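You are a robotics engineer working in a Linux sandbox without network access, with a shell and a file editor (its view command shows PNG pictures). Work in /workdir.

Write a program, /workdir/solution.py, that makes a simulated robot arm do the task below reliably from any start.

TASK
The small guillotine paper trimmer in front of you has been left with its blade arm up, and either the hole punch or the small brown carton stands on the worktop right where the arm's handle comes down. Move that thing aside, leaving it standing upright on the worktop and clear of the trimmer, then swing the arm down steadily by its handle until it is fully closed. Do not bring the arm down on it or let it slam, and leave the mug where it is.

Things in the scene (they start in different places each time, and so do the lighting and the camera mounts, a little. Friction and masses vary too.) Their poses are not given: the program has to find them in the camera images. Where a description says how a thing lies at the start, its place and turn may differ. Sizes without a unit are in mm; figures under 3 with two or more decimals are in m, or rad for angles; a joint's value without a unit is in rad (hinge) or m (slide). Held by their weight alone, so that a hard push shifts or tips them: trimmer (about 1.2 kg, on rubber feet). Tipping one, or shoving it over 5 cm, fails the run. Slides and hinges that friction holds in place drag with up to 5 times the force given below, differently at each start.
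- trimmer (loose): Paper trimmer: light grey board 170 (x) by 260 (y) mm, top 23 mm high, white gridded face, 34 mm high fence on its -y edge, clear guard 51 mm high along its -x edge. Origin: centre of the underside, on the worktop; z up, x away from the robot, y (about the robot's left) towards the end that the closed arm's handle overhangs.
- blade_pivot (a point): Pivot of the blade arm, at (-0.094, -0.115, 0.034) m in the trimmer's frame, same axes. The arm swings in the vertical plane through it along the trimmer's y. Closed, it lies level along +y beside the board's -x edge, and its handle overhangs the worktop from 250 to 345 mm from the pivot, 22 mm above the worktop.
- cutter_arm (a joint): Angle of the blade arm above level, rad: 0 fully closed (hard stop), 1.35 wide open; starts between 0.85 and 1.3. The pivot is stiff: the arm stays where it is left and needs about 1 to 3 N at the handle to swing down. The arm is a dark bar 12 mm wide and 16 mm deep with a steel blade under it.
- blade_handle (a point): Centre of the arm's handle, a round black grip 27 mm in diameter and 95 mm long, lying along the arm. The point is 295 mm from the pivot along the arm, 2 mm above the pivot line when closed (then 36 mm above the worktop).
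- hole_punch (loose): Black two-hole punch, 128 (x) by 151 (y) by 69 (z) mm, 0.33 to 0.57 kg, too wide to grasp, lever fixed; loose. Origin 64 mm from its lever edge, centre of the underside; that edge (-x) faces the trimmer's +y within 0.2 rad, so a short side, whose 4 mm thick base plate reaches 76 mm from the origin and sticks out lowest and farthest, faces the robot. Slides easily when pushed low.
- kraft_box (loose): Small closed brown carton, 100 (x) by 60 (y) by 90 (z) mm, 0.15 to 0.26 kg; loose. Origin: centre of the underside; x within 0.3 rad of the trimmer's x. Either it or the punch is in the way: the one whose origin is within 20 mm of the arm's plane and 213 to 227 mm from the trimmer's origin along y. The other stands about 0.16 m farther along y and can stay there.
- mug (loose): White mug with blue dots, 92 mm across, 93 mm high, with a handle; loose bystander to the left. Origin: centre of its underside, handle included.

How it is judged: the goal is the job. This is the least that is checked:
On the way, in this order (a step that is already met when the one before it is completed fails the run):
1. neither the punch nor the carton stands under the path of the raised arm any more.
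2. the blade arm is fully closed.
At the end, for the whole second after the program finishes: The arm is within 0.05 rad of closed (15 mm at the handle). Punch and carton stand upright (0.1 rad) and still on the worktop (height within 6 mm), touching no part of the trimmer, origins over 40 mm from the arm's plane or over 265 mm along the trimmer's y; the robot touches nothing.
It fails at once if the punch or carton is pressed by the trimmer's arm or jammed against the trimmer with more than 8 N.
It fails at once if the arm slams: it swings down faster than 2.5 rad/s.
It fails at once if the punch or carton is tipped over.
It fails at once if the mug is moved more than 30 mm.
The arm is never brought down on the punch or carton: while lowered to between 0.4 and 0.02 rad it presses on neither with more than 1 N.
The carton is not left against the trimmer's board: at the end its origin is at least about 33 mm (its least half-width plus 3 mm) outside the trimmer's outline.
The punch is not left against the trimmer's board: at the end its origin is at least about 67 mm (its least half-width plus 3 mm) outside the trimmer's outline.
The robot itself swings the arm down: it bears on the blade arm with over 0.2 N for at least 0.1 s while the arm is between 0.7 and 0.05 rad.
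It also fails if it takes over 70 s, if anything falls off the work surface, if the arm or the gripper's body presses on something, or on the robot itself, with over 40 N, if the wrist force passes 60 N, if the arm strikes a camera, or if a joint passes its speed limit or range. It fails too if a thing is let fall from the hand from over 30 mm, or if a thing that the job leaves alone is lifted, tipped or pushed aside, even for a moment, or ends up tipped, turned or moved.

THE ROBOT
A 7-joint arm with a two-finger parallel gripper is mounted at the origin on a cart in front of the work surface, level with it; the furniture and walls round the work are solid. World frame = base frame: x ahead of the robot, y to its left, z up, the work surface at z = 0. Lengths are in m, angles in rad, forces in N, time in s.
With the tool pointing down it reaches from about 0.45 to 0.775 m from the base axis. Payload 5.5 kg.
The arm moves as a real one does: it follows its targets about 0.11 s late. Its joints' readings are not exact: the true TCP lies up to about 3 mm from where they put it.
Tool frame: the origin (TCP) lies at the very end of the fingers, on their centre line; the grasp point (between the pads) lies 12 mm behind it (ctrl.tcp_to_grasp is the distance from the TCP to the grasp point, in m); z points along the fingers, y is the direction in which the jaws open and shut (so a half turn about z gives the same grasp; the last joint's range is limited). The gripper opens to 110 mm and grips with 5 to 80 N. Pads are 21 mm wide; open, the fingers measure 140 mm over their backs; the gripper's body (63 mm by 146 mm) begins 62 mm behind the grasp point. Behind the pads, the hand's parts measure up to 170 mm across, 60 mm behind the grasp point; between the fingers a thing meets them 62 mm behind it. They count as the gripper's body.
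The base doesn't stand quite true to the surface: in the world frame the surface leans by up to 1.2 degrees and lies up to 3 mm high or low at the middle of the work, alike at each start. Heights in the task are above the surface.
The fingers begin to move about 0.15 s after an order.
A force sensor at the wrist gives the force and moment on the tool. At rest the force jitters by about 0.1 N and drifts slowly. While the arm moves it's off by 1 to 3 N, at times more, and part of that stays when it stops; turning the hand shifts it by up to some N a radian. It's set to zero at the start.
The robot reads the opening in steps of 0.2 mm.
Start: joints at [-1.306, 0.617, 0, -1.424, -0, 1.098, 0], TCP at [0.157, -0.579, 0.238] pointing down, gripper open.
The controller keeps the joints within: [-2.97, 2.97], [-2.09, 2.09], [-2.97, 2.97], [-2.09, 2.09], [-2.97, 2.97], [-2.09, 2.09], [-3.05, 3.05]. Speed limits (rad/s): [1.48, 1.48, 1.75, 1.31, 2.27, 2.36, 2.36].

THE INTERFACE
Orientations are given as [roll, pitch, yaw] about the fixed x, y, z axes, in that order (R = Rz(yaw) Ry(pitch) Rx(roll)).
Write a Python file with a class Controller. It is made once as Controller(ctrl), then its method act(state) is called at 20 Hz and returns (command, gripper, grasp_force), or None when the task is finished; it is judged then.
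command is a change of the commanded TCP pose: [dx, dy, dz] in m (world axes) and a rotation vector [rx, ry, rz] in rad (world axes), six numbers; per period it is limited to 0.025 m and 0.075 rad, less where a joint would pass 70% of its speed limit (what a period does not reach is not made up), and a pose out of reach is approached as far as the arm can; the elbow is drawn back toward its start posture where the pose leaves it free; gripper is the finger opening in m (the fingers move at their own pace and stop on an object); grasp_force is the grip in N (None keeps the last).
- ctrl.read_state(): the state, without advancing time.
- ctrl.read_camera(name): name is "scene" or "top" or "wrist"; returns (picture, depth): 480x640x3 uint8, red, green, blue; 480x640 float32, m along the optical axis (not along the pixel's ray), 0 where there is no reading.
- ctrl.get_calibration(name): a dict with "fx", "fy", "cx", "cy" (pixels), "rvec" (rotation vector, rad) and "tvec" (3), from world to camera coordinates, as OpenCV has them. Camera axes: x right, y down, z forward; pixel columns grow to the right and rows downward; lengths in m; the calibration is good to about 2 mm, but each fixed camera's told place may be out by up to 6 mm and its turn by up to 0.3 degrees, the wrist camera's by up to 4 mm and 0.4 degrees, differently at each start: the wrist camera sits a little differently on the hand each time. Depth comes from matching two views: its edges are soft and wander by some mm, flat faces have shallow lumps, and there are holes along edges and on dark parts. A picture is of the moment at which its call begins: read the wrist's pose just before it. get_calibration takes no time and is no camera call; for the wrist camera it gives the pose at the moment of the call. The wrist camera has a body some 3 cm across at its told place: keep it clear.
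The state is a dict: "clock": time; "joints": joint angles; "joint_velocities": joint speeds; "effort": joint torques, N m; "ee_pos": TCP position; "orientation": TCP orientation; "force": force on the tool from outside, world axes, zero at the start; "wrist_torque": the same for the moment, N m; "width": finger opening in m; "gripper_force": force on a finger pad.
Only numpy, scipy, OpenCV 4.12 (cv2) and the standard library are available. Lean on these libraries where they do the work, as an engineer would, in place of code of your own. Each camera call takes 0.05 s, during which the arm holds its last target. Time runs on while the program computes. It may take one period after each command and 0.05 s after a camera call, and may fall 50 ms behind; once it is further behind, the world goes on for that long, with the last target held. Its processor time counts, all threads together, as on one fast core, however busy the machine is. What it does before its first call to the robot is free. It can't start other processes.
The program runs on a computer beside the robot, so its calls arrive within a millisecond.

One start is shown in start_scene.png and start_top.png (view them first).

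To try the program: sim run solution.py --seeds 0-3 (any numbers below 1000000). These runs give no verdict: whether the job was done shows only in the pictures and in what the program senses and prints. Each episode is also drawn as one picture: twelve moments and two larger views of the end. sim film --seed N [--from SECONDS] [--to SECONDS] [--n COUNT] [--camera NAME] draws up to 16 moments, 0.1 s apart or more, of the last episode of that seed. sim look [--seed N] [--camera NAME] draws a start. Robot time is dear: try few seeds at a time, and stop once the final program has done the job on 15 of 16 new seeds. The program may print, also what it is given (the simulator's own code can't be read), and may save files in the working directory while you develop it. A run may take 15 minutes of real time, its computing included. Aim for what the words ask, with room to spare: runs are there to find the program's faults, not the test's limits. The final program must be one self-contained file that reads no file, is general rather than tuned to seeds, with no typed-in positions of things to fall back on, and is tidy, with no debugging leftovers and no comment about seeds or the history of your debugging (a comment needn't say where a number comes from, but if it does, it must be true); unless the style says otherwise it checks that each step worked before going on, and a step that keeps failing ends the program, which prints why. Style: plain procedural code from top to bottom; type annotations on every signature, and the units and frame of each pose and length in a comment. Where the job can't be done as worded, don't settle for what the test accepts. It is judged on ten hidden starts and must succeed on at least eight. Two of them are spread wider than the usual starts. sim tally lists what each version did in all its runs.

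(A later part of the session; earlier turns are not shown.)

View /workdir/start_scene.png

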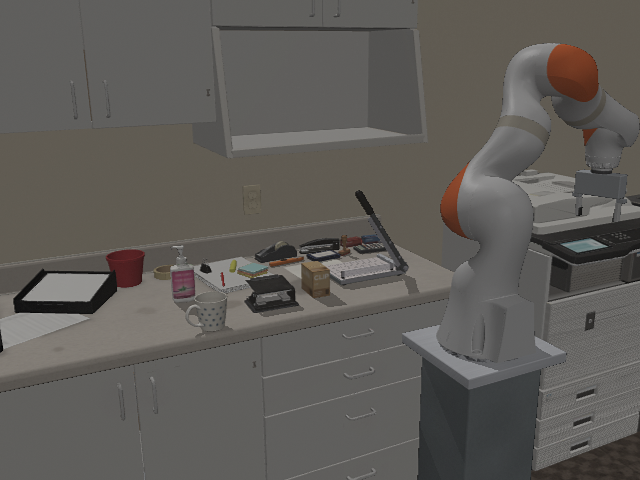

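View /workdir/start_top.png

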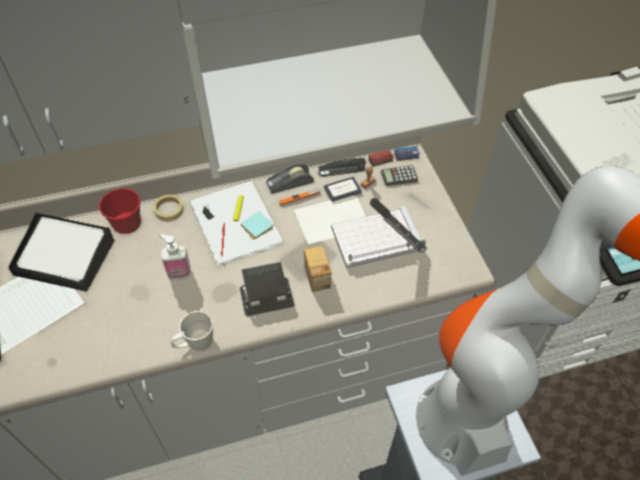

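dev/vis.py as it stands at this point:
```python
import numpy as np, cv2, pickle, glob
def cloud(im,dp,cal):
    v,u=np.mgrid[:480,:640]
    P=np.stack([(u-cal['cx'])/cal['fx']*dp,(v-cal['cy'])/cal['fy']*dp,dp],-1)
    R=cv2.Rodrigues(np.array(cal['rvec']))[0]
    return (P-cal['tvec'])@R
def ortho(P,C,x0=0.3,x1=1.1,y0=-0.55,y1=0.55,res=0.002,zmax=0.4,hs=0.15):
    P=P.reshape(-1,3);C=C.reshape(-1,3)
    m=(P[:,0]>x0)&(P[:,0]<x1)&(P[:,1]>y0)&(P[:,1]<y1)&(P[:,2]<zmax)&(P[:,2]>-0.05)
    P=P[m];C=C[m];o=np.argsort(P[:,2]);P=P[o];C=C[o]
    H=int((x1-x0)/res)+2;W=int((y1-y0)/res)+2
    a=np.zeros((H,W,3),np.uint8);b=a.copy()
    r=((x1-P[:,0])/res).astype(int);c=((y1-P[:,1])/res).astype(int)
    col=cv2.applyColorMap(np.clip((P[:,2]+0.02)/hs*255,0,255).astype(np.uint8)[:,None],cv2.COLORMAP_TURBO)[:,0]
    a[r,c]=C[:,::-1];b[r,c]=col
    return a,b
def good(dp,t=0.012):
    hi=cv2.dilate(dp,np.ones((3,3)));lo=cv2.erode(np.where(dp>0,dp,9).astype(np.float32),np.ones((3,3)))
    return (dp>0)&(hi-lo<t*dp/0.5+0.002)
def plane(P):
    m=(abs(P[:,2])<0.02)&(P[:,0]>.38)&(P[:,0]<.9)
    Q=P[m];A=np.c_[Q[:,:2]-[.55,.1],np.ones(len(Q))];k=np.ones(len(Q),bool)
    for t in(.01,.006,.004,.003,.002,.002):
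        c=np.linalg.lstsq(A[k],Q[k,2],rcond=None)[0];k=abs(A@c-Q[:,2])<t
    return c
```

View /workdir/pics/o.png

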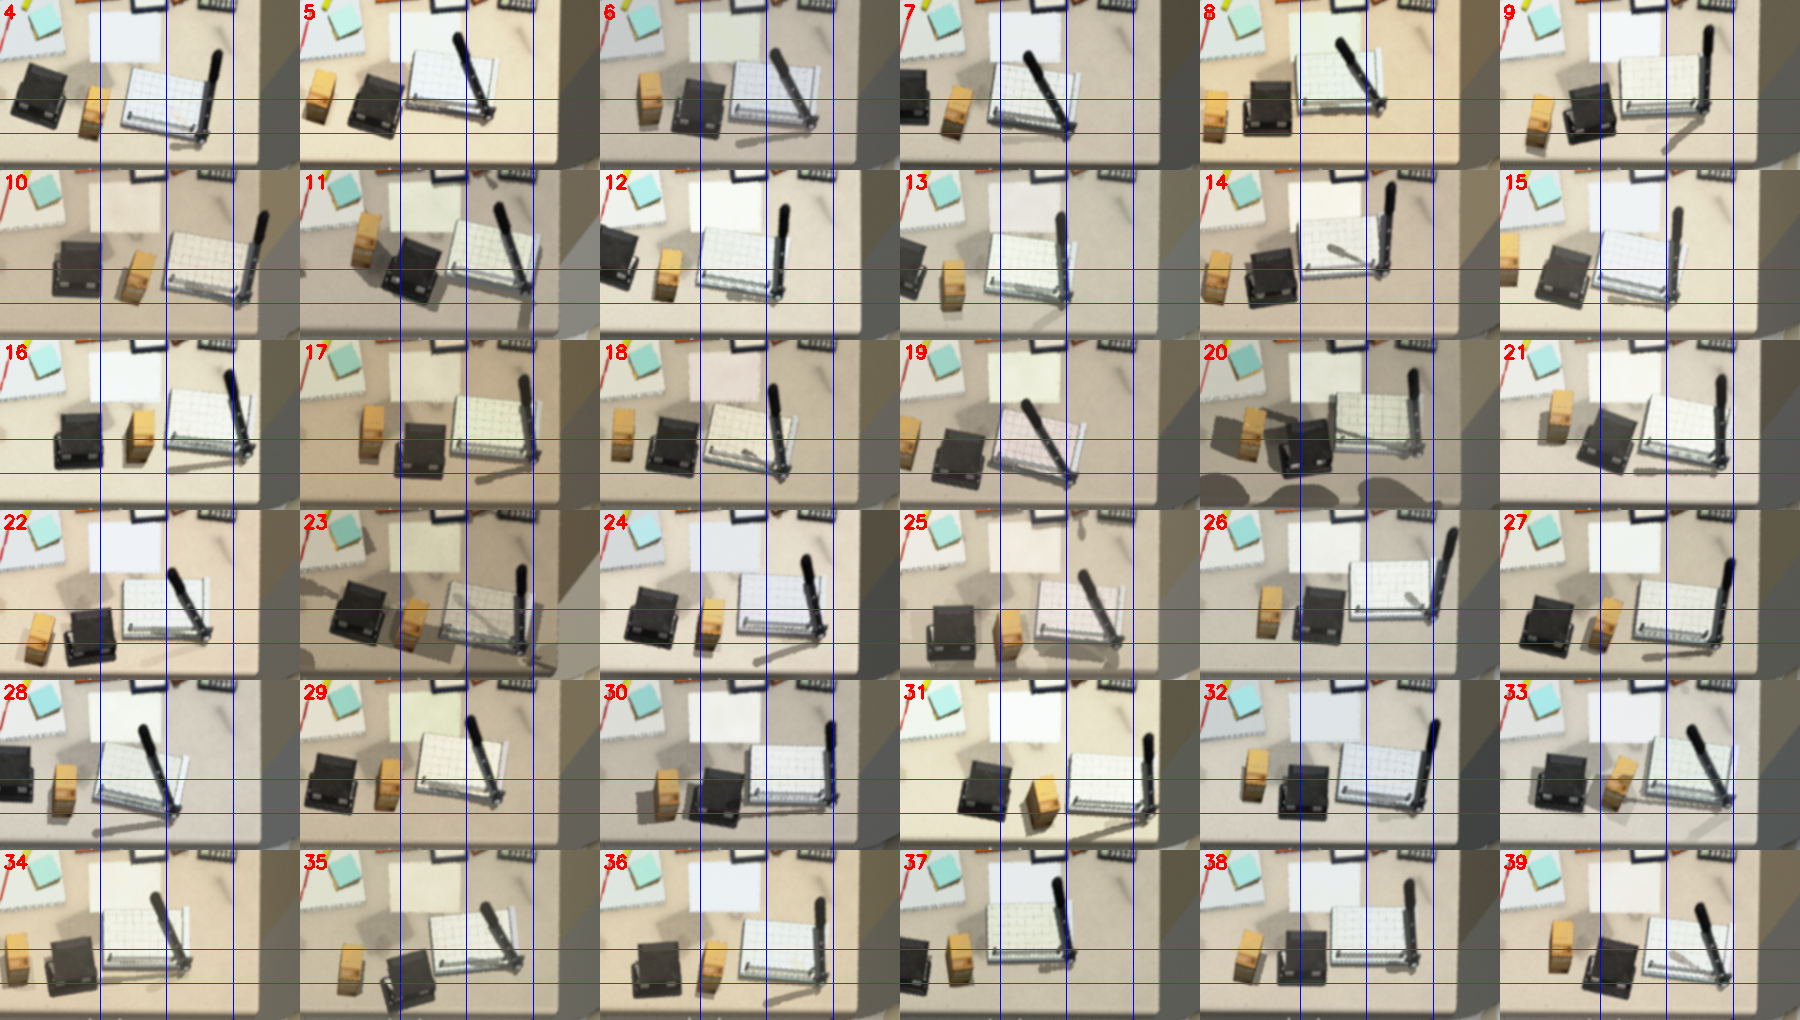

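```bash
cd /workdir; cat > dev/v6.py <<'E'
import sys; sys.path.insert(0,'dev')
from vis import *
from scipy.spatial.transform import Rotation as Ro
V=pickle.load(open(sys.argv[1],'rb'))
for f in sorted(glob.glob('data/g*.pkl')):
    d=pickle.load(open(f,'rb'))
    for n in('top','scene'):
        im,dp,cal=d[n];P=cloud(im,dp,cal)[good(dp,.01)]
        m=(abs(P[:,1]-.1)<.3)&(P[:,0]>.4)&(P[:,0]<.9)&(P[:,2]>.41)&(P[:,2]<.6)
        print(n,m.sum(),np.percentile(P[m,0],[.2,1,2,5]).round(3),np.percentile(P[m,2],[1,5,50,90]).round(3))
for im,dp,cal,st in V[1:4]:
    P=cloud(im,dp,cal);g=good(dp);c=plane(P[g])
    P[...,2]-=(P[...,:2]-[.55,.1])@c[:2]+c[2];h=P[...,2]
    for lo,hi in((.019,.028),(.05,.076),(.082,.1),(.12,.39)):
        n,l,s,_=cv2.connectedComponentsWithStats(((g if lo<.1 else good(dp,.03))&(h>lo)&(h<hi)).astype(np.uint8))
        for i in range(1,n):
            if s[i,4]<500:continue
            Q=P[l==i];r=cv2.minAreaRect((Q[:,:2]*1000).astype(np.float32))
            print(lo,s[i,4],np.round(r[0],1),np.round(r[1],1),round((r[2]+45)%90-45,2),np.median(Q[:,2]).round(4))
            if lo>.1:
                u,sv,vt=np.linalg.svd(Q-Q.mean(0),full_matrices=False);print('   axis',vt[0],Q.mean(0),Q[:,2].max())
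    print()
    if abs(st['ee_pos'][1]-.15)<.01:
        A,B=ortho(P[good(dp,.03)],im[good(dp,.03)],.35,.85,-.2,.55,.0015,hs=.12,zmax=.39);cv2.imwrite('pics/o.png',cv2.resize(np.hstack([A,B]),None,fx=1.8,fy=1.8))
E
python3 dev/v6.py data/e4225863.pkl; sim look --seed 5 --camera scene; ls -t pics | head -1
```

View /workdir/pics/o.png

```text
top 15347 [0.615 0.62  0.622 0.626] [0.458 0.462 0.47  0.475]
scene 842 [0.587 0.59  0.592 0.594] [0.445 0.453 0.464 0.471]
top 15985 [0.608 0.612 0.614 0.62 ] [0.456 0.459 0.466 0.471]
scene 971 [0.604 0.61  0.611 0.614] [0.447 0.451 0.466 0.471]
top 15370 [0.613 0.617 0.62  0.626] [0.467 0.47  0.478 0.483]
scene 908 [0.609 0.612 0.613 0.616] [0.446 0.45  0.462 0.469]
top 15392 [0.616 0.62  0.622 0.628] [0.46  0.463 0.469 0.474]
scene 828 [0.598 0.605 0.607 0.611] [0.461 0.463 0.476 0.482]
0.019 1529 [ 611.9 -583.8] [  7.5 506.1] -0.33 0.0235
0.019 14128 [607.8  52.3] [237.2 169.5] -7.69 0.0232
0.05 1024 [571.8 259.7] [127.9  30.1] -16.77 0.0667
0.05 1704 [496.6 279.3] [133.3  46.4] -10.86 0.0598
0.12 3740 [515.1  61. ] [159.6  26.4] -4.1 0.2843
   axis [-0.06472336 -0.55014078 -0.83255992] [0.51597192 0.0829778  0.27116655] 0.3244862373428697

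0.019 590 [756.5 489.8] [ 15.6 135. ] -14.79 0.0224
0.019 12780 [604.7  53.9] [238.1 169.7] -6.95 0.0231
0.05 5731 [531.5 268.7] [126.8 113.4] -17.34 0.0624
0.05 566 [532.9 412.8] [ 5.3 91.1] -15.82 0.0634
0.05 561 [463.5 577.9] [65.4 18.3] 5.29 0.0634
0.082 2915 [540.6 442.1] [64.7 94.3] -16.56 0.0897
0.12 1938 [511.2  59.4] [149.1  22.8] -5.9 0.3009
   axis [-0.06313015 -0.565397   -0.82239943] [0.51385253 0.09288788 0.28104392] 0.32392028853593896

0.019 591 [755.3 490.8] [ 16.1 141.9] -15.03 0.0226
0.019 12779 [605.5  53.4] [237.6 169.6] -6.95 0.0231
0.05 5683 [530.3 269.6] [130.2 111.5] -19.36 0.0624
0.05 560 [532.5 413.2] [ 5.2 90.4] -18.0 0.063
0.05 573 [465.4 578.4] [68.4 18.3] 7.6 0.0644
0.082 2954 [541.  442.4] [65.8 95.5] -16.49 0.0896
0.12 1887 [512.1  58.2] [149.5  23.3] -4.71 0.3001
   axis [-0.06696307 -0.56710845 -0.82091654] [0.51369015 0.09401881 0.28290697] 0.3235592091114684

picture: /workdir/pics/look_37.png
look_37.png
```

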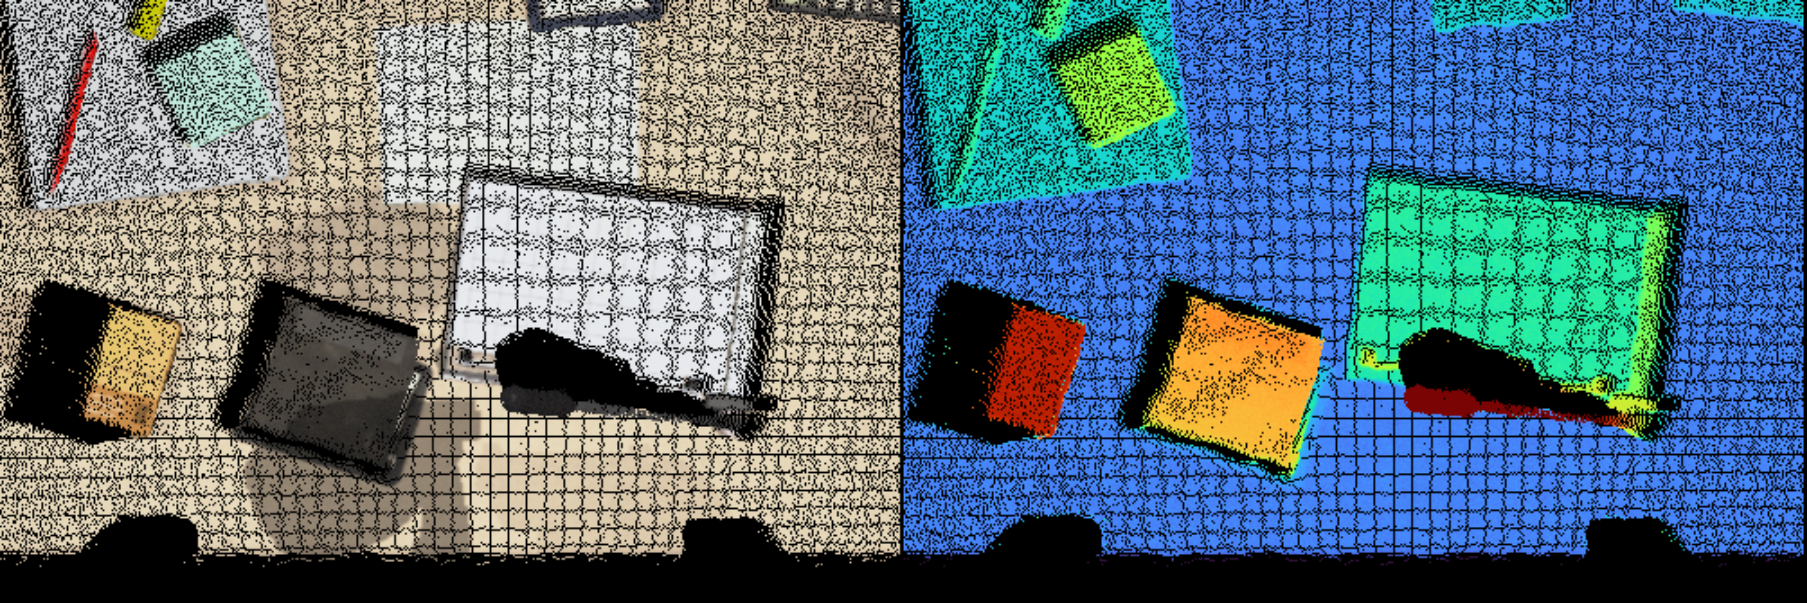

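```bash
cd /workdir; cat > dev/probe.py <<'E'
import numpy as np, pickle, time, glob
from scipy.spatial.transform import Rotation as Ro
def rot(st): return Ro.from_euler('xyz',st['orientation'])
def down(yaw,lean=0.): return Ro.from_euler('y',-lean)*Ro.from_euler('z',yaw)*Ro.from_euler('xyz',[np.pi,0,np.pi])
class Controller:
    def __init__(s, ctrl):
        s.c=ctrl; s.g=s.run(); s.w=0.11; s.views=[]; s.log=[]
    def act(s, st):
        s.st=st; s.log.append(st)
        return next(s.g,None)
    def step(s,p,R):
        c=np.r_[p-s.p,(R*s.R.inv()).as_rotvec()];s.p,s.R=np.array(p),R
        yield c,s.w,20
    def move(s,p,R,v=0.3,w=1.0,settle=6):
        p0,R0=s.p,s.R; rv=(R*R0.inv()).as_rotvec(); p=np.array(p)
        n=int(max(np.linalg.norm(p-p0)/v,np.linalg.norm(rv)/w,0.2)*1.57*20)
        for f in (1-np.cos(np.linspace(0,np.pi,n+1)[1:]))/2:
            yield from s.step(p0+(p-p0)*f,Ro.from_rotvec(rv*f)*R0)
        for _ in range(settle): yield np.zeros(6),s.w,20
        if settle>5:print(round(s.st['clock'],2),'err',(s.st['ee_pos']-p).round(4),s.st['joints'].round(2),s.st['force'].round(1))
    def snap(s,n='wrist'):
        cal=s.c.get_calibration(n); im,dp=s.c.read_camera(n); s.views.append((im,dp,cal,s.st))
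    def touch(s,d,dist,v,th):
        f0=s.st['force'];F=[]
        for i in range(int(dist/v*20)):
            yield from s.step(s.p+d*v/20,s.R)
            F.append(-(s.st['force']-f0)@d)
            if F[-1]>th:break
        p=s.st['ee_pos']
        for _ in range(4):
            yield from s.step(s.p,s.R);F.append(-(s.st['force']-f0)@d)
        print('  F',np.round(F[-12:],1),'pre',np.round(np.ptp(F[:-8]) if len(F)>9 else 0,2),(s.st['force']-f0).round(1))
        return p
    def run(s):
        s.p,s.R=s.st['ee_pos'],rot(s.st)
        s.snap('top')
        yield from s.move([0.22,-0.47,0.44],down(-1.1),settle=0)
        yield from s.move([0.46,0.05,0.43],down(0,0.3))
        s.snap()
        yield from s.move([0.44,0.29,0.40],down(1.2,0.2),settle=0)
        yield from s.move([0.44,0.30,0.12],down(2.86,0.4))
        s.snap()
        a=-0.29;ex=np.array([np.cos(a),np.sin(a),0]);ey=np.array([-ex[1],ex[0],0]);ez=np.array([0,0,1.]);c=np.array([.529,.2687,0])
        s.w=0
        yield from s.move(c-ex*.097+ez*.1,down(a),settle=0)
        yield from s.move(c-ex*.097+ez*.015,down(a))
        p=yield from s.touch(-ez,.025,.01,3);z0=p[2];print('table',p)
        for h,l in((.03,0),(.015,0),(.007,0),(.007,.035),(.018,.035),(.002,0)):
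            yield from s.move(c-ex*.097+ey*l+ez*(z0+h),down(a),settle=5)
            p=yield from s.touch(ex,.045,.015,1.0);print(h,l,'front face at',(p-c)@ex+.0105,'then',(s.st['ee_pos']-c)@ex+.0105)
            yield from s.move(s.p-ex*.02,s.R,settle=0)
        yield from s.move(s.p+ez*.1,s.R,settle=0)
        yield from s.move([.43,.27,.42],s.R,settle=0)
        a=-.122;ex=np.array([np.cos(a),np.sin(a),0]);ey=np.array([-ex[1],ex[0],0]);piv=np.array([.6042,.0425,.003])-.094*ex-.115*ey+.034*ez
        def tcp(th,r): return piv+r*(np.cos(th)*ey+np.sin(th)*ez)+.0155*(np.cos(th)*ez-np.sin(th)*ey)-.0105*ey
        R=down(a+np.pi/2,.2)
        yield from s.move(tcp(1.08,.315)*[1,1,0]+[-.03,0,.42],R,settle=0)
        yield from s.move(tcp(1.08,.315),R)
        s.snap();f0=s.st['force']
        for th in np.arange(1.08,.5,-.01):
            yield from s.step(tcp(th,.315-(1.08-th)*.03),R)
            f=s.st['force']-f0
            if round(th*100)%2==0:print(round(th,2),'lat %.1f rad %.1f tan %.1f'%(f@ex,f@(np.cos(th)*ey+np.sin(th)*ez),f@(np.cos(th)*ez-np.sin(th)*ey)))
            if np.linalg.norm(f)>30:break
        yield from s.move(s.p,R)
        s.snap()
        yield from s.move([.46,.2,.43],R)
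        s.snap()
        pickle.dump(s.views,open(f'/workdir/data/p5.pkl','wb'))
E
sim run dev/probe.py --seeds 5; python3 -c "
import pickle,cv2,numpy as np
V=pickle.load(open('data/p5.pkl','rb'))
g=lambda i:(255*(V[i][0][...,::-1]/255.)**.6).astype(np.uint8)
cv2.imwrite('pics/w.png',np.vstack([np.hstack([g(2),g(3)]),np.hstack([g(4),g(5)])]))"
```

View /workdir/pics/w.png

```text
seed 5: ran (54.2 s)
  peaks (forces smoothed over 0.04 s; joint_speed as a share of its limit): {'wrist_N': 17.03, 'joint_speed': 0.7}
  printed:
    4.5 err [-0. -0. -0.] [-0.29 -0.03  0.41 -1.8  -0.03  1.07  0.13] [-0.2 -0.6 -0.1]
    9.3 err [-0.  0.  0.] [ 0.66  0.57  0.1  -1.99 -0.88  0.42 -1.35] [ 0.5 -0.4  0.6]
    14.95 err [-0.1423  0.0656 -0.0992] [ 0.64  1.04  0.32 -2.03 -2.02  0.34 -2.69] [-0.1 -0.4  0.2]
      F [-0.   0.2 -0.   0.3  0.2 -0.2  0.2 -0.3 -0.4 -0.1 -0.5 -0.5] pre 1.22 [-0.4  0.2 -0.5]
    table [ 0.29377275  0.36208018 -0.10827117]
      F [ 0.  -0.2 -0.   0.  -0.1 -0.4 -0.6  7.1 12.8 15.6 16.3 16.3] pre 1.11 [-16.6   1.6   1.7]
    0.03 0 front face at -0.19836917202876259 then -0.1981319400994606
      F [-0.1  0.2  0.1 -0.1 -0.1 -0.3  0.1 -0.1 -0.2  0.1  0.2  0.1] pre 1.12 [-0.3 -0.6  0.1]
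    0.015 0 front face at -0.19818808334411298 then -0.196672978561248
      F [ 0.4  0.3  0.   0.3 -0.2 -0.1  0.1  0.4 -0.4 -0.1 -0.1 -0. ] pre 1.05 [-0.  -0.2  0. ]
    0.007 0 front face at -0.19818872218890746 then -0.1966698655621199
      F [ 0.1 -0.2 -0.2 -0.7 -0.3 -0.6  0.2  0.1 -0.1 -0.2  0.  -0.2] pre 1.05 [ 0.  -0.5  0. ]
    0.007 0.035 front face at -0.1981873974700096 then -0.19667464347024846
      F [-0.   0.   0.1 -0.   0.2  0.1  0.   4.5 11.1 13.7 14.4 15.1] pre 0.86 [-15.3   1.5   1.4]
    0.018 0.035 front face at -0.2064654369201057 then -0.2061597577411301
      F [-0.1 -0.1  0.1  0.1  0.1  0.   0.5  0.1 -0.2 -0.1 -0.   0. ] pre 0.85 [-0.1 -0.2  0.3]
    0.002 0 front face at -0.19818875899376603 then -0.19665886704849114
    47.65 err [-0.2156  0.3258 -0.3178] [ 0.89  0.79  0.01 -1.99 -2.97 -0.2  -3.05] [ 0.  -0.6  0.5]
    1.08 lat -0.0 rad 0.0 tan -0.1
    1.06 lat -0.5 rad -0.1 tan 0.3
    1.04 lat 0.1 rad -0.2 tan 0.3
    1.02 lat 0.2 rad -0.5 tan 0.1
    1.0 lat -0.2 rad -0.5 tan -0.3
    0.98 lat -0.4 rad -0.3 tan 0.3
    0.96 lat -0.1 rad -0.6 tan 0.5
    0.94 lat -0.4 rad -0.8 tan 0.1
    0.92 lat -0.8 rad -0.7 tan 0.4
    0.9 lat -0.1 rad -0.6 tan 0.2
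    0.88 lat -0.2 rad -0.7 tan -0.2
    0.86 lat -0.3 rad -0.6 tan -0.1
    0.84 lat -0.4 rad -1.4 tan 0.2
    0.82 lat -0.3 rad -0.5 tan -0.9
    0.8 lat 0.8 rad -0.3 tan -0.4
    0.78 lat -0.1 rad -0.6 tan 0.0
    0.76 lat 0.2 rad -0.7 tan 0.2
    0.74 lat -0.1 rad -0.2 tan -0.1
    0.72 lat -0.1 rad -1.0 tan 0.1
    0.7 lat -0.5 rad -0.1 tan -0.3
    0.68 lat -0.8 rad -0.1 tan 0.6
    0.66 lat -0.4 rad -0.4 tan 0.3
    0.64 lat 0.1 rad -0.2 tan -0.1
    0.62 lat -0.0 rad -0.4 tan 0.0
    0.6 lat -0.3 rad -0.2 tan -0.4
    0.58 lat -0.3 rad -0.5 tan -0.2
    0.56 lat -0.1 rad 0.1 tan -0.5
    0.54 lat 0.1 rad -0.6 tan -0.7
    0.52 lat 0.3 rad -0.4 tan -0.5
    0.5 lat -0.6 rad -0.1 tan -0.1
    51.25 err [-0.2156  0.3258 -0.3179] [ 1.04  1.18 -0.04 -1.56 -2.93 -0.24 -2.96] [-0.1 -1.2 -0.2]
    52.85 err [-0.2156  0.3258 -0.318 ] [ 1.33  0.69 -0.26 -1.73 -2.84 -0.58 -2.88] [-0.3 -0.8 -0.1]
seed 5 drawn, picture: /workdir/pics/film_6_5.png
1 run
```

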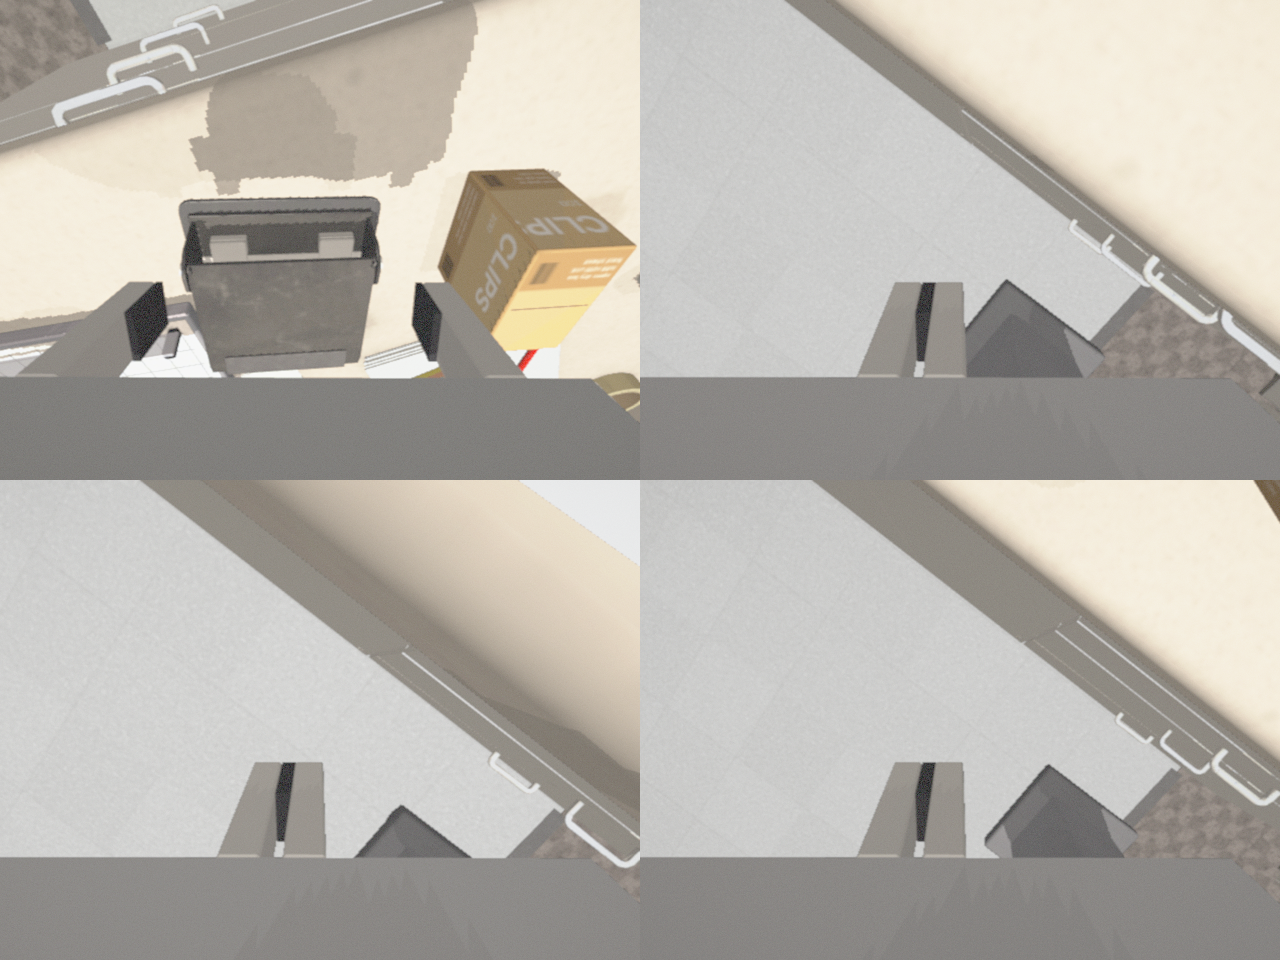

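```bash
cd /workdir; python3 - <<'E'
s=open('dev/probe.py').read()
s=s.replace("""        yield from s.move([0.44,0.29,0.40],down(1.2,0.2),settle=0)
        yield from s.move([0.44,0.30,0.12],down(2.86,0.4))
        s.snap()
""","""        yield from s.move([0.44,0.29,0.40],down(-.29,0.1),settle=0)
""")
s=s.replace("        return next(s.g,None)","        if hasattr(s,'p') and np.linalg.norm(s.p-st['ee_pos'])>.06: print('lost');return None\n        return next(s.g,None)")
s=s.replace("((.03,0),(.015,0),(.007,0),(.007,.035),(.018,.035),(.002,0))","((.018,.0),(.007,0),(.007,.035),(.002,0))").replace("data/p5.pkl","data/p5b.pkl")
open('dev/probe.py','w').write(s)
E
sim run dev/probe.py --seeds 5; python3 -c "
import pickle,cv2,numpy as np
V=pickle.load(open('data/p5b.pkl','rb'))
g=lambda i:(255*(V[i][0][...,::-1]/255.)**.6).astype(np.uint8)
cv2.imwrite('pics/w.png',np.vstack([np.hstack([g(1),g(2)]),np.hstack([g(3),g(4)])]))"
```

View /workdir/pics/w.png

```text
seed 5: ran (32.7 s)
  peaks (forces smoothed over 0.04 s; joint_speed as a share of its limit): {'wrist_N': 57.0, 'joint_speed': 0.52}
  printed:
    4.5 err [-0. -0. -0.] [-0.29 -0.03  0.41 -1.8  -0.03  1.07  0.13] [-0.2 -0.6 -0.1]
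    8.05 err [-0.     -0.      0.0001] [ 0.5   0.85  0.13 -1.73 -0.18  0.57  1.03] [-0.  -0.4 -0.1]
      F [ 0.3  0.4  0.7  0.5  0.7  0.7  0.9 25.7 44.4 51.9 55.  56.4] pre 0.68 [-12.6  -9.3  56.4]
    table [0.4360598  0.29644262 0.00263137]
      F [0.9 0.9 0.7 0.4 0.6 0.3 0.4 1.7 1.5 1.3 1.6 2. ] pre 0.99 [-1.9  0.6  0.5]
    0.018 0.0 front face at -0.05890280202587398 then -0.057469373987446705
      F [ 0.2  0.   0.1  0.2 -0.3 -0.   0.1  1.9  1.5  1.3  1.4  1.6] pre 0.74 [-1.7  0.1  1.5]
    0.007 0 front face at -0.06333413315662868 then -0.061961078338226665
      F [0.1 0.2 0.4 0.7 0.4 0.3 0.4 2.7 2.  1.6 1.5 1.7] pre 1.01 [-1.6  0.6  0.1]
    0.007 0.035 front face at -0.06183901041109711 then -0.06045076047530542
      F [-0.2 -0.2 -0.6 -0.6 -0.1 -0.1  0.1  1.4  1.5  1.4  1.5  1.8] pre 1.02 [-1.7  0.6  0.6]
    0.002 0 front face at -0.0679354320717291 then -0.06645830813744538
    26.15 err [-0.0001 -0.      0.0001] [ 0.16  0.23 -0.03 -1.77 -0.03  0.94 -1.3 ] [ 0.2 -0.8  0.1]
    1.08 lat -0.0 rad 0.2 tan 0.3
    1.06 lat 0.1 rad 0.1 tan 0.9
    1.04 lat 0.4 rad -0.9 tan -0.1
    1.02 lat 0.5 rad 0.0 tan -0.1
    1.0 lat 0.1 rad -0.0 tan -0.1
    0.98 lat -0.2 rad 0.1 tan 0.1
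    0.96 lat 0.2 rad -0.1 tan -0.3
    0.94 lat -0.3 rad 2.4 tan 2.6
    0.92 lat 0.3 rad 1.4 tan 2.5
    0.9 lat 0.1 rad 2.3 tan 2.3
    0.88 lat -0.9 rad 1.8 tan 2.7
    0.86 lat -0.4 rad 2.2 tan 2.1
    0.84 lat 0.0 rad 2.0 tan 2.2
    0.82 lat -0.4 rad 2.0 tan 2.6
    0.8 lat -0.5 rad 2.2 tan 3.2
    0.78 lat -0.3 rad 2.0 tan 2.7
    0.76 lat -0.3 rad 1.3 tan 2.2
    0.74 lat 0.0 rad 2.0 tan 2.3
    0.72 lat -0.8 rad 2.4 tan 2.6
    0.7 lat -0.4 rad 1.6 tan 2.2
    0.68 lat 0.1 rad 2.0 tan 1.8
    0.66 lat -0.1 rad 1.9 tan 2.1
    0.64 lat -0.0 rad 1.6 tan 2.1
    0.62 lat -0.5 rad 1.8 tan 2.1
    0.6 lat -1.0 rad 1.5 tan 2.0
    0.58 lat -0.8 rad 1.7 tan 2.1
    0.56 lat 0.1 rad 1.7 tan 1.9
    0.54 lat -0.5 rad 1.1 tan 1.8
    0.52 lat -0.4 rad 1.4 tan 1.7
    0.5 lat -0.7 rad 1.3 tan 2.0
    29.75 err [0.0001 0.0001 0.0001] [ 0.39  0.49 -0.02 -1.78 -0.1   0.68 -1.01] [-0.4 -0.2  2.6]
    31.35 err [ 0.      0.     -0.0001] [ 0.46  0.13 -0.   -1.61 -0.09  1.22 -0.97] [-0.3 -1.1  0.3]
seed 5 drawn, picture: /workdir/pics/film_7_5.png
1 run
```

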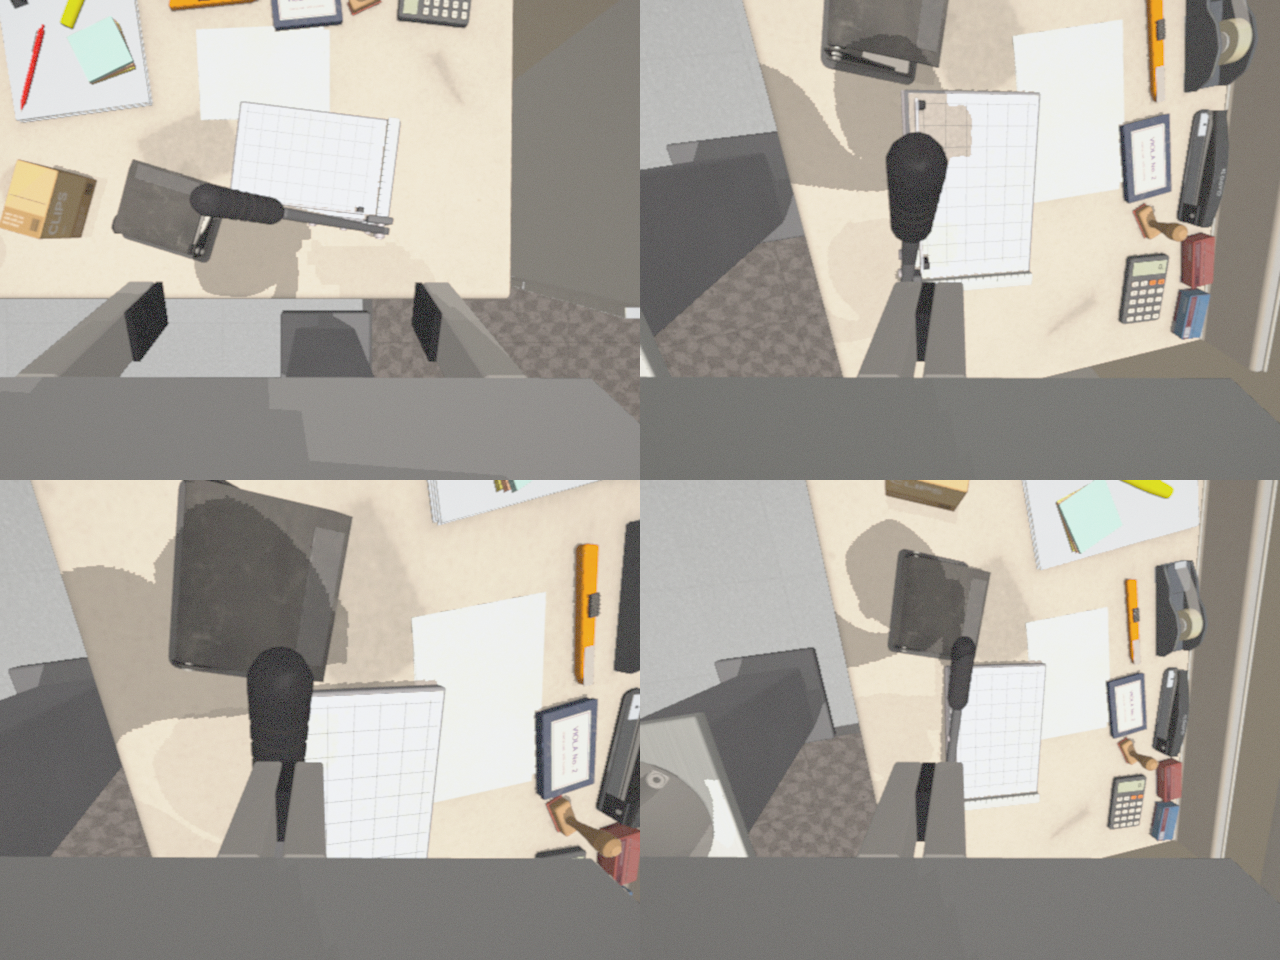

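```bash
cd /workdir; cat > dev/kin.py <<'E'
import numpy as np
from scipy.spatial.transform import Rotation as Ro
from scipy.optimize import least_squares
AX=['z','y','z','-y','z','y','z'];L=[.1575,.2025,.2045,.2155,.1845,.2155,.081]
def R1(a,q):
    if a=='-y':q=-q
    c,s=np.cos(q),np.sin(q)
    return np.array([[c,-s,0],[s,c,0],[0,0,1]]) if a=='z' else np.array([[c,0,s],[0,1,0],[-s,0,c]])
def fk(q):
    R=np.eye(3);p=np.zeros(3);F=[]
    for a,l,qi in zip(AX,L,q):
        p=p+R[:,2]*l;R=R@R1(a,qi);F.append((p,R))
    F.append((p+R[:,2]*.203,R));return F
def ik(p,R,q3=.1,q0=None):
    f=lambda q:(lambda T:np.r_[T[0]-p,.3*Ro.from_matrix(T[1]@R.T).as_rotvec(),.1*(q[2]-q3)])(fk(q)[-1])
    if q0 is None:q0=[np.arctan2(p[1],p[0]),.6,q3,-1.7,0,.8,0]
    r=least_squares(f,q0,method='lm');return r.x
def spheres(q):
    F=fk(q);S=[]
    p,R=F[4]
    for x,y,z,r in[(0,0,-.0335,.075),(0,.031,.0755,.06),(0,.06,.1155,.05),(0,.065,.1655,.048)]:S.append((p+R@[x,-y,z],r))
    p,R=F[5];S+=[(p+R@[0,-.059,0],.055),(p,.08),(p+R@[0,.011,-.03],.065),(F[6][0],.06)]
    p,R=F[7]
    S+=[(p+R@[0,0,-.16],.045),(p+R@[-.0776,-.014,-.138],.02)]
    for x in(-.032,0,.032):
        for y in np.linspace(-.073,.073,7):
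            for z in(-.074,-.11,-.145):S.append((p+R@[x,y,z],0))
    return np.array([s[0] for s in S]),np.array([s[1] for s in S])
def segdist(P,a,b):
    t=((P-a)@(b-a)/((b-a)@(b-a))).clip(0,1);return np.linalg.norm(P-a-t[:,None]*(b-a),axis=1)
def shelf(P,r): return (np.hypot(np.maximum(.61-P[:,0],0),np.maximum(.448-P[:,2],0))-r).min()
if __name__=='__main__':
    print(fk([-1.306,.617,0,-1.424,0,1.098,0])[-1], Ro.from_euler('xyz',[np.pi,0,1.8356]).as_matrix())
    D=np.diag([-1.,1,-1])
    for name,z,path in(('punch',.01,[(-.11,.195,.2),(-.06,.205,.2),(-.02,.22,.08),(.03,.228,0)]),('carton',.03,[(-.10,.18,.3),(-.04,.2,.3),(0,.22,.1),(.03,.228,0)])):
      for lean,roll in((0,0),(.25,0),(0,.1),(.15,.1),(0,.15),(.1,.15),(.1,.2),(.1,.3)):
        w=9;q4=0;q6=9
        for ox,oy,psi in((.58,-.13,0),(.55,-.12,-.2),(.6,.12,.1),(.55,.12,-.2),(.62,0,.1),(.55,-.12,.08)):
            T=R1('z',psi);o=np.array([ox,oy,0]);piv=o+T@[-.094,-.115,.034]
            for u,y,yaw in path:
                q=ik(o+T@[u-.094,y,z],T@R1('z',yaw)@Ro.from_euler('x',-roll).as_matrix()@R1('y',-lean)@D,.15);P,r=spheres(q)
                q4=max(q4,abs(q[3]));q6=min(q6,abs(q[5]))
                for th in(.85,):w=min(w,(segdist(P,piv,piv+T@[0,np.cos(th),np.sin(th)]*.329)-r).min()-.0135)
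        print(name,lean,roll,'clear',round(w*1000),'q4',round(q4,2),'q6',round(q6,2))
E
python3 dev/kin.py
cat > dev/v7.py <<'E'
import sys; sys.path.insert(0,'dev')
from vis import *
from scipy.spatial.transform import Rotation as Ro
V=[pickle.load(open(f,'rb')) for f in sorted(glob.glob('data/g*.pkl'))];V=[(*d['wrist'],d['state']) for d in V]+pickle.load(open('data/e4225863.pkl','rb'))[1:4]
out=[]
for im,dp,cal,st in V:
    P=cloud(im,dp,cal);Rt=Ro.from_euler('xyz',st['orientation']).as_matrix();T=((P-st['ee_pos'])@Rt)[good(dp,.01)]
    r=[]
    for sg in(1,-1):
        F=T[(abs(T[:,0])<.025)&(T[:,1]*sg>.04)&(T[:,1]*sg<.085)&(T[:,2]>-.045)&(T[:,2]<.015)]
        face=F[abs(F[:,1]-sg*.0625)<.002]
        x=np.median(face[:,0]);inner=F[F[:,0]>x+.005]
        ff=F[abs(F[:,0]-x)<.0015]
        r+=[x,np.median(inner[:,1]),np.percentile(ff[:,1],[2,98]).mean(),np.percentile(ff[:,2],99)]
    B=T[(abs(T[:,1])<.04)&(abs(T[:,0])<.045)&(T[:,2]<-.05)&(T[:,2]>-.12)]
    print((np.array(r)*1000).round(1),'body',(np.median(B[:,0])*1000).round(1),(np.percentile(B[:,2],99)*1000).round(1))
    a=np.zeros((300,700),np.uint8);m=(abs(T[:,0])<.05)&(abs(T[:,1])<.1)&(abs(T[:,2]+.04)<.06)
    a[((T[m,2]+.1)/.0004).astype(int).clip(0,299),((T[m,1]+.1)/.0004).astype(int)]=255;a[((T[m,2]+.1)/.0004).astype(int).clip(0,299),(500+(T[m,0]+.05)/.0004).astype(int).clip(0,699)]=255;a[250]=128;out.append(a)
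cv2.imwrite('pics/o.png',np.vstack([np.hstack(out[i:i+2]) for i in(0,2,4)]))
E
python3 dev/v7.py
```

View /workdir/pics/o.png

```text
(array([ 0.15711527, -0.57941073,  0.23733333]), array([[-2.61711820e-01,  9.65145825e-01,  6.78529609e-04],
       [ 9.65142581e-01,  2.61712699e-01, -2.50228598e-03],
       [-2.59265069e-03,  0.00000000e+00, -9.99996639e-01]])) [[-2.61719790e-01  9.65143902e-01  1.18196039e-16]
 [ 9.65143902e-01  2.61719790e-01  3.20514303e-17]
 [ 0.00000000e+00  1.22464680e-16 -1.00000000e+00]]
punch 0 0 clear -7 q4 2.28 q6 0.21
punch 0.25 0 clear 21 q4 2.45 q6 0.09
punch 0 0.1 clear 23 q4 2.29 q6 0.26
punch 0.15 0.1 clear 42 q4 2.39 q6 0.19
punch 0 0.15 clear 40 q4 2.28 q6 0.3
punch 0.1 0.15 clear 51 q4 2.36 q6 0.24
punch 0.1 0.2 clear 64 q4 2.35 q6 0.3
punch 0.1 0.3 clear 73 q4 2.34 q6 0.41
carton 0 0 clear -11 q4 2.27 q6 0.27
carton 0.25 0 clear 12 q4 2.44 q6 0.03
carton 0 0.1 clear 18 q4 2.28 q6 0.29
carton 0.15 0.1 clear 26 q4 2.39 q6 0.15
carton 0 0.15 clear 35 q4 2.29 q6 0.31
carton 0.1 0.15 clear 39 q4 2.36 q6 0.22
carton 0.1 0.2 clear 55 q4 2.36 q6 0.27
carton 0.1 0.3 clear 84 q4 2.36 q6 0.39
[ -7.9  55.8  59.3  -6.5  -8.1 -59.6 -63.2  -5.7] body -21.7 -79.9
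[ -8.6  59.4  63.2  -5.7  -8.9 -55.3 -59.1  -5. ] body -22.5 -79.6
[ -7.7  56.5  59.9  -4.3  -7.4 -58.7 -62.4  -4.5] body -21.0 -78.4
[-10.6  56.6  60.3  -6.5 -10.6 -58.3 -62.1  -6.6] body -24.3 -80.5
[-13.6  55.4  59.   -2.9 -13.2 -58.6 -62.3  -3.6] body -26.9 -77.5
[-13.6  55.2  59.   -3.5 -13.2 -58.8 -62.3  -3.6] body -26.9 -77.5
[-13.7  55.3  58.9  -3.6 -13.2 -58.5 -62.3  -3.7] body -26.9 -77.5
```

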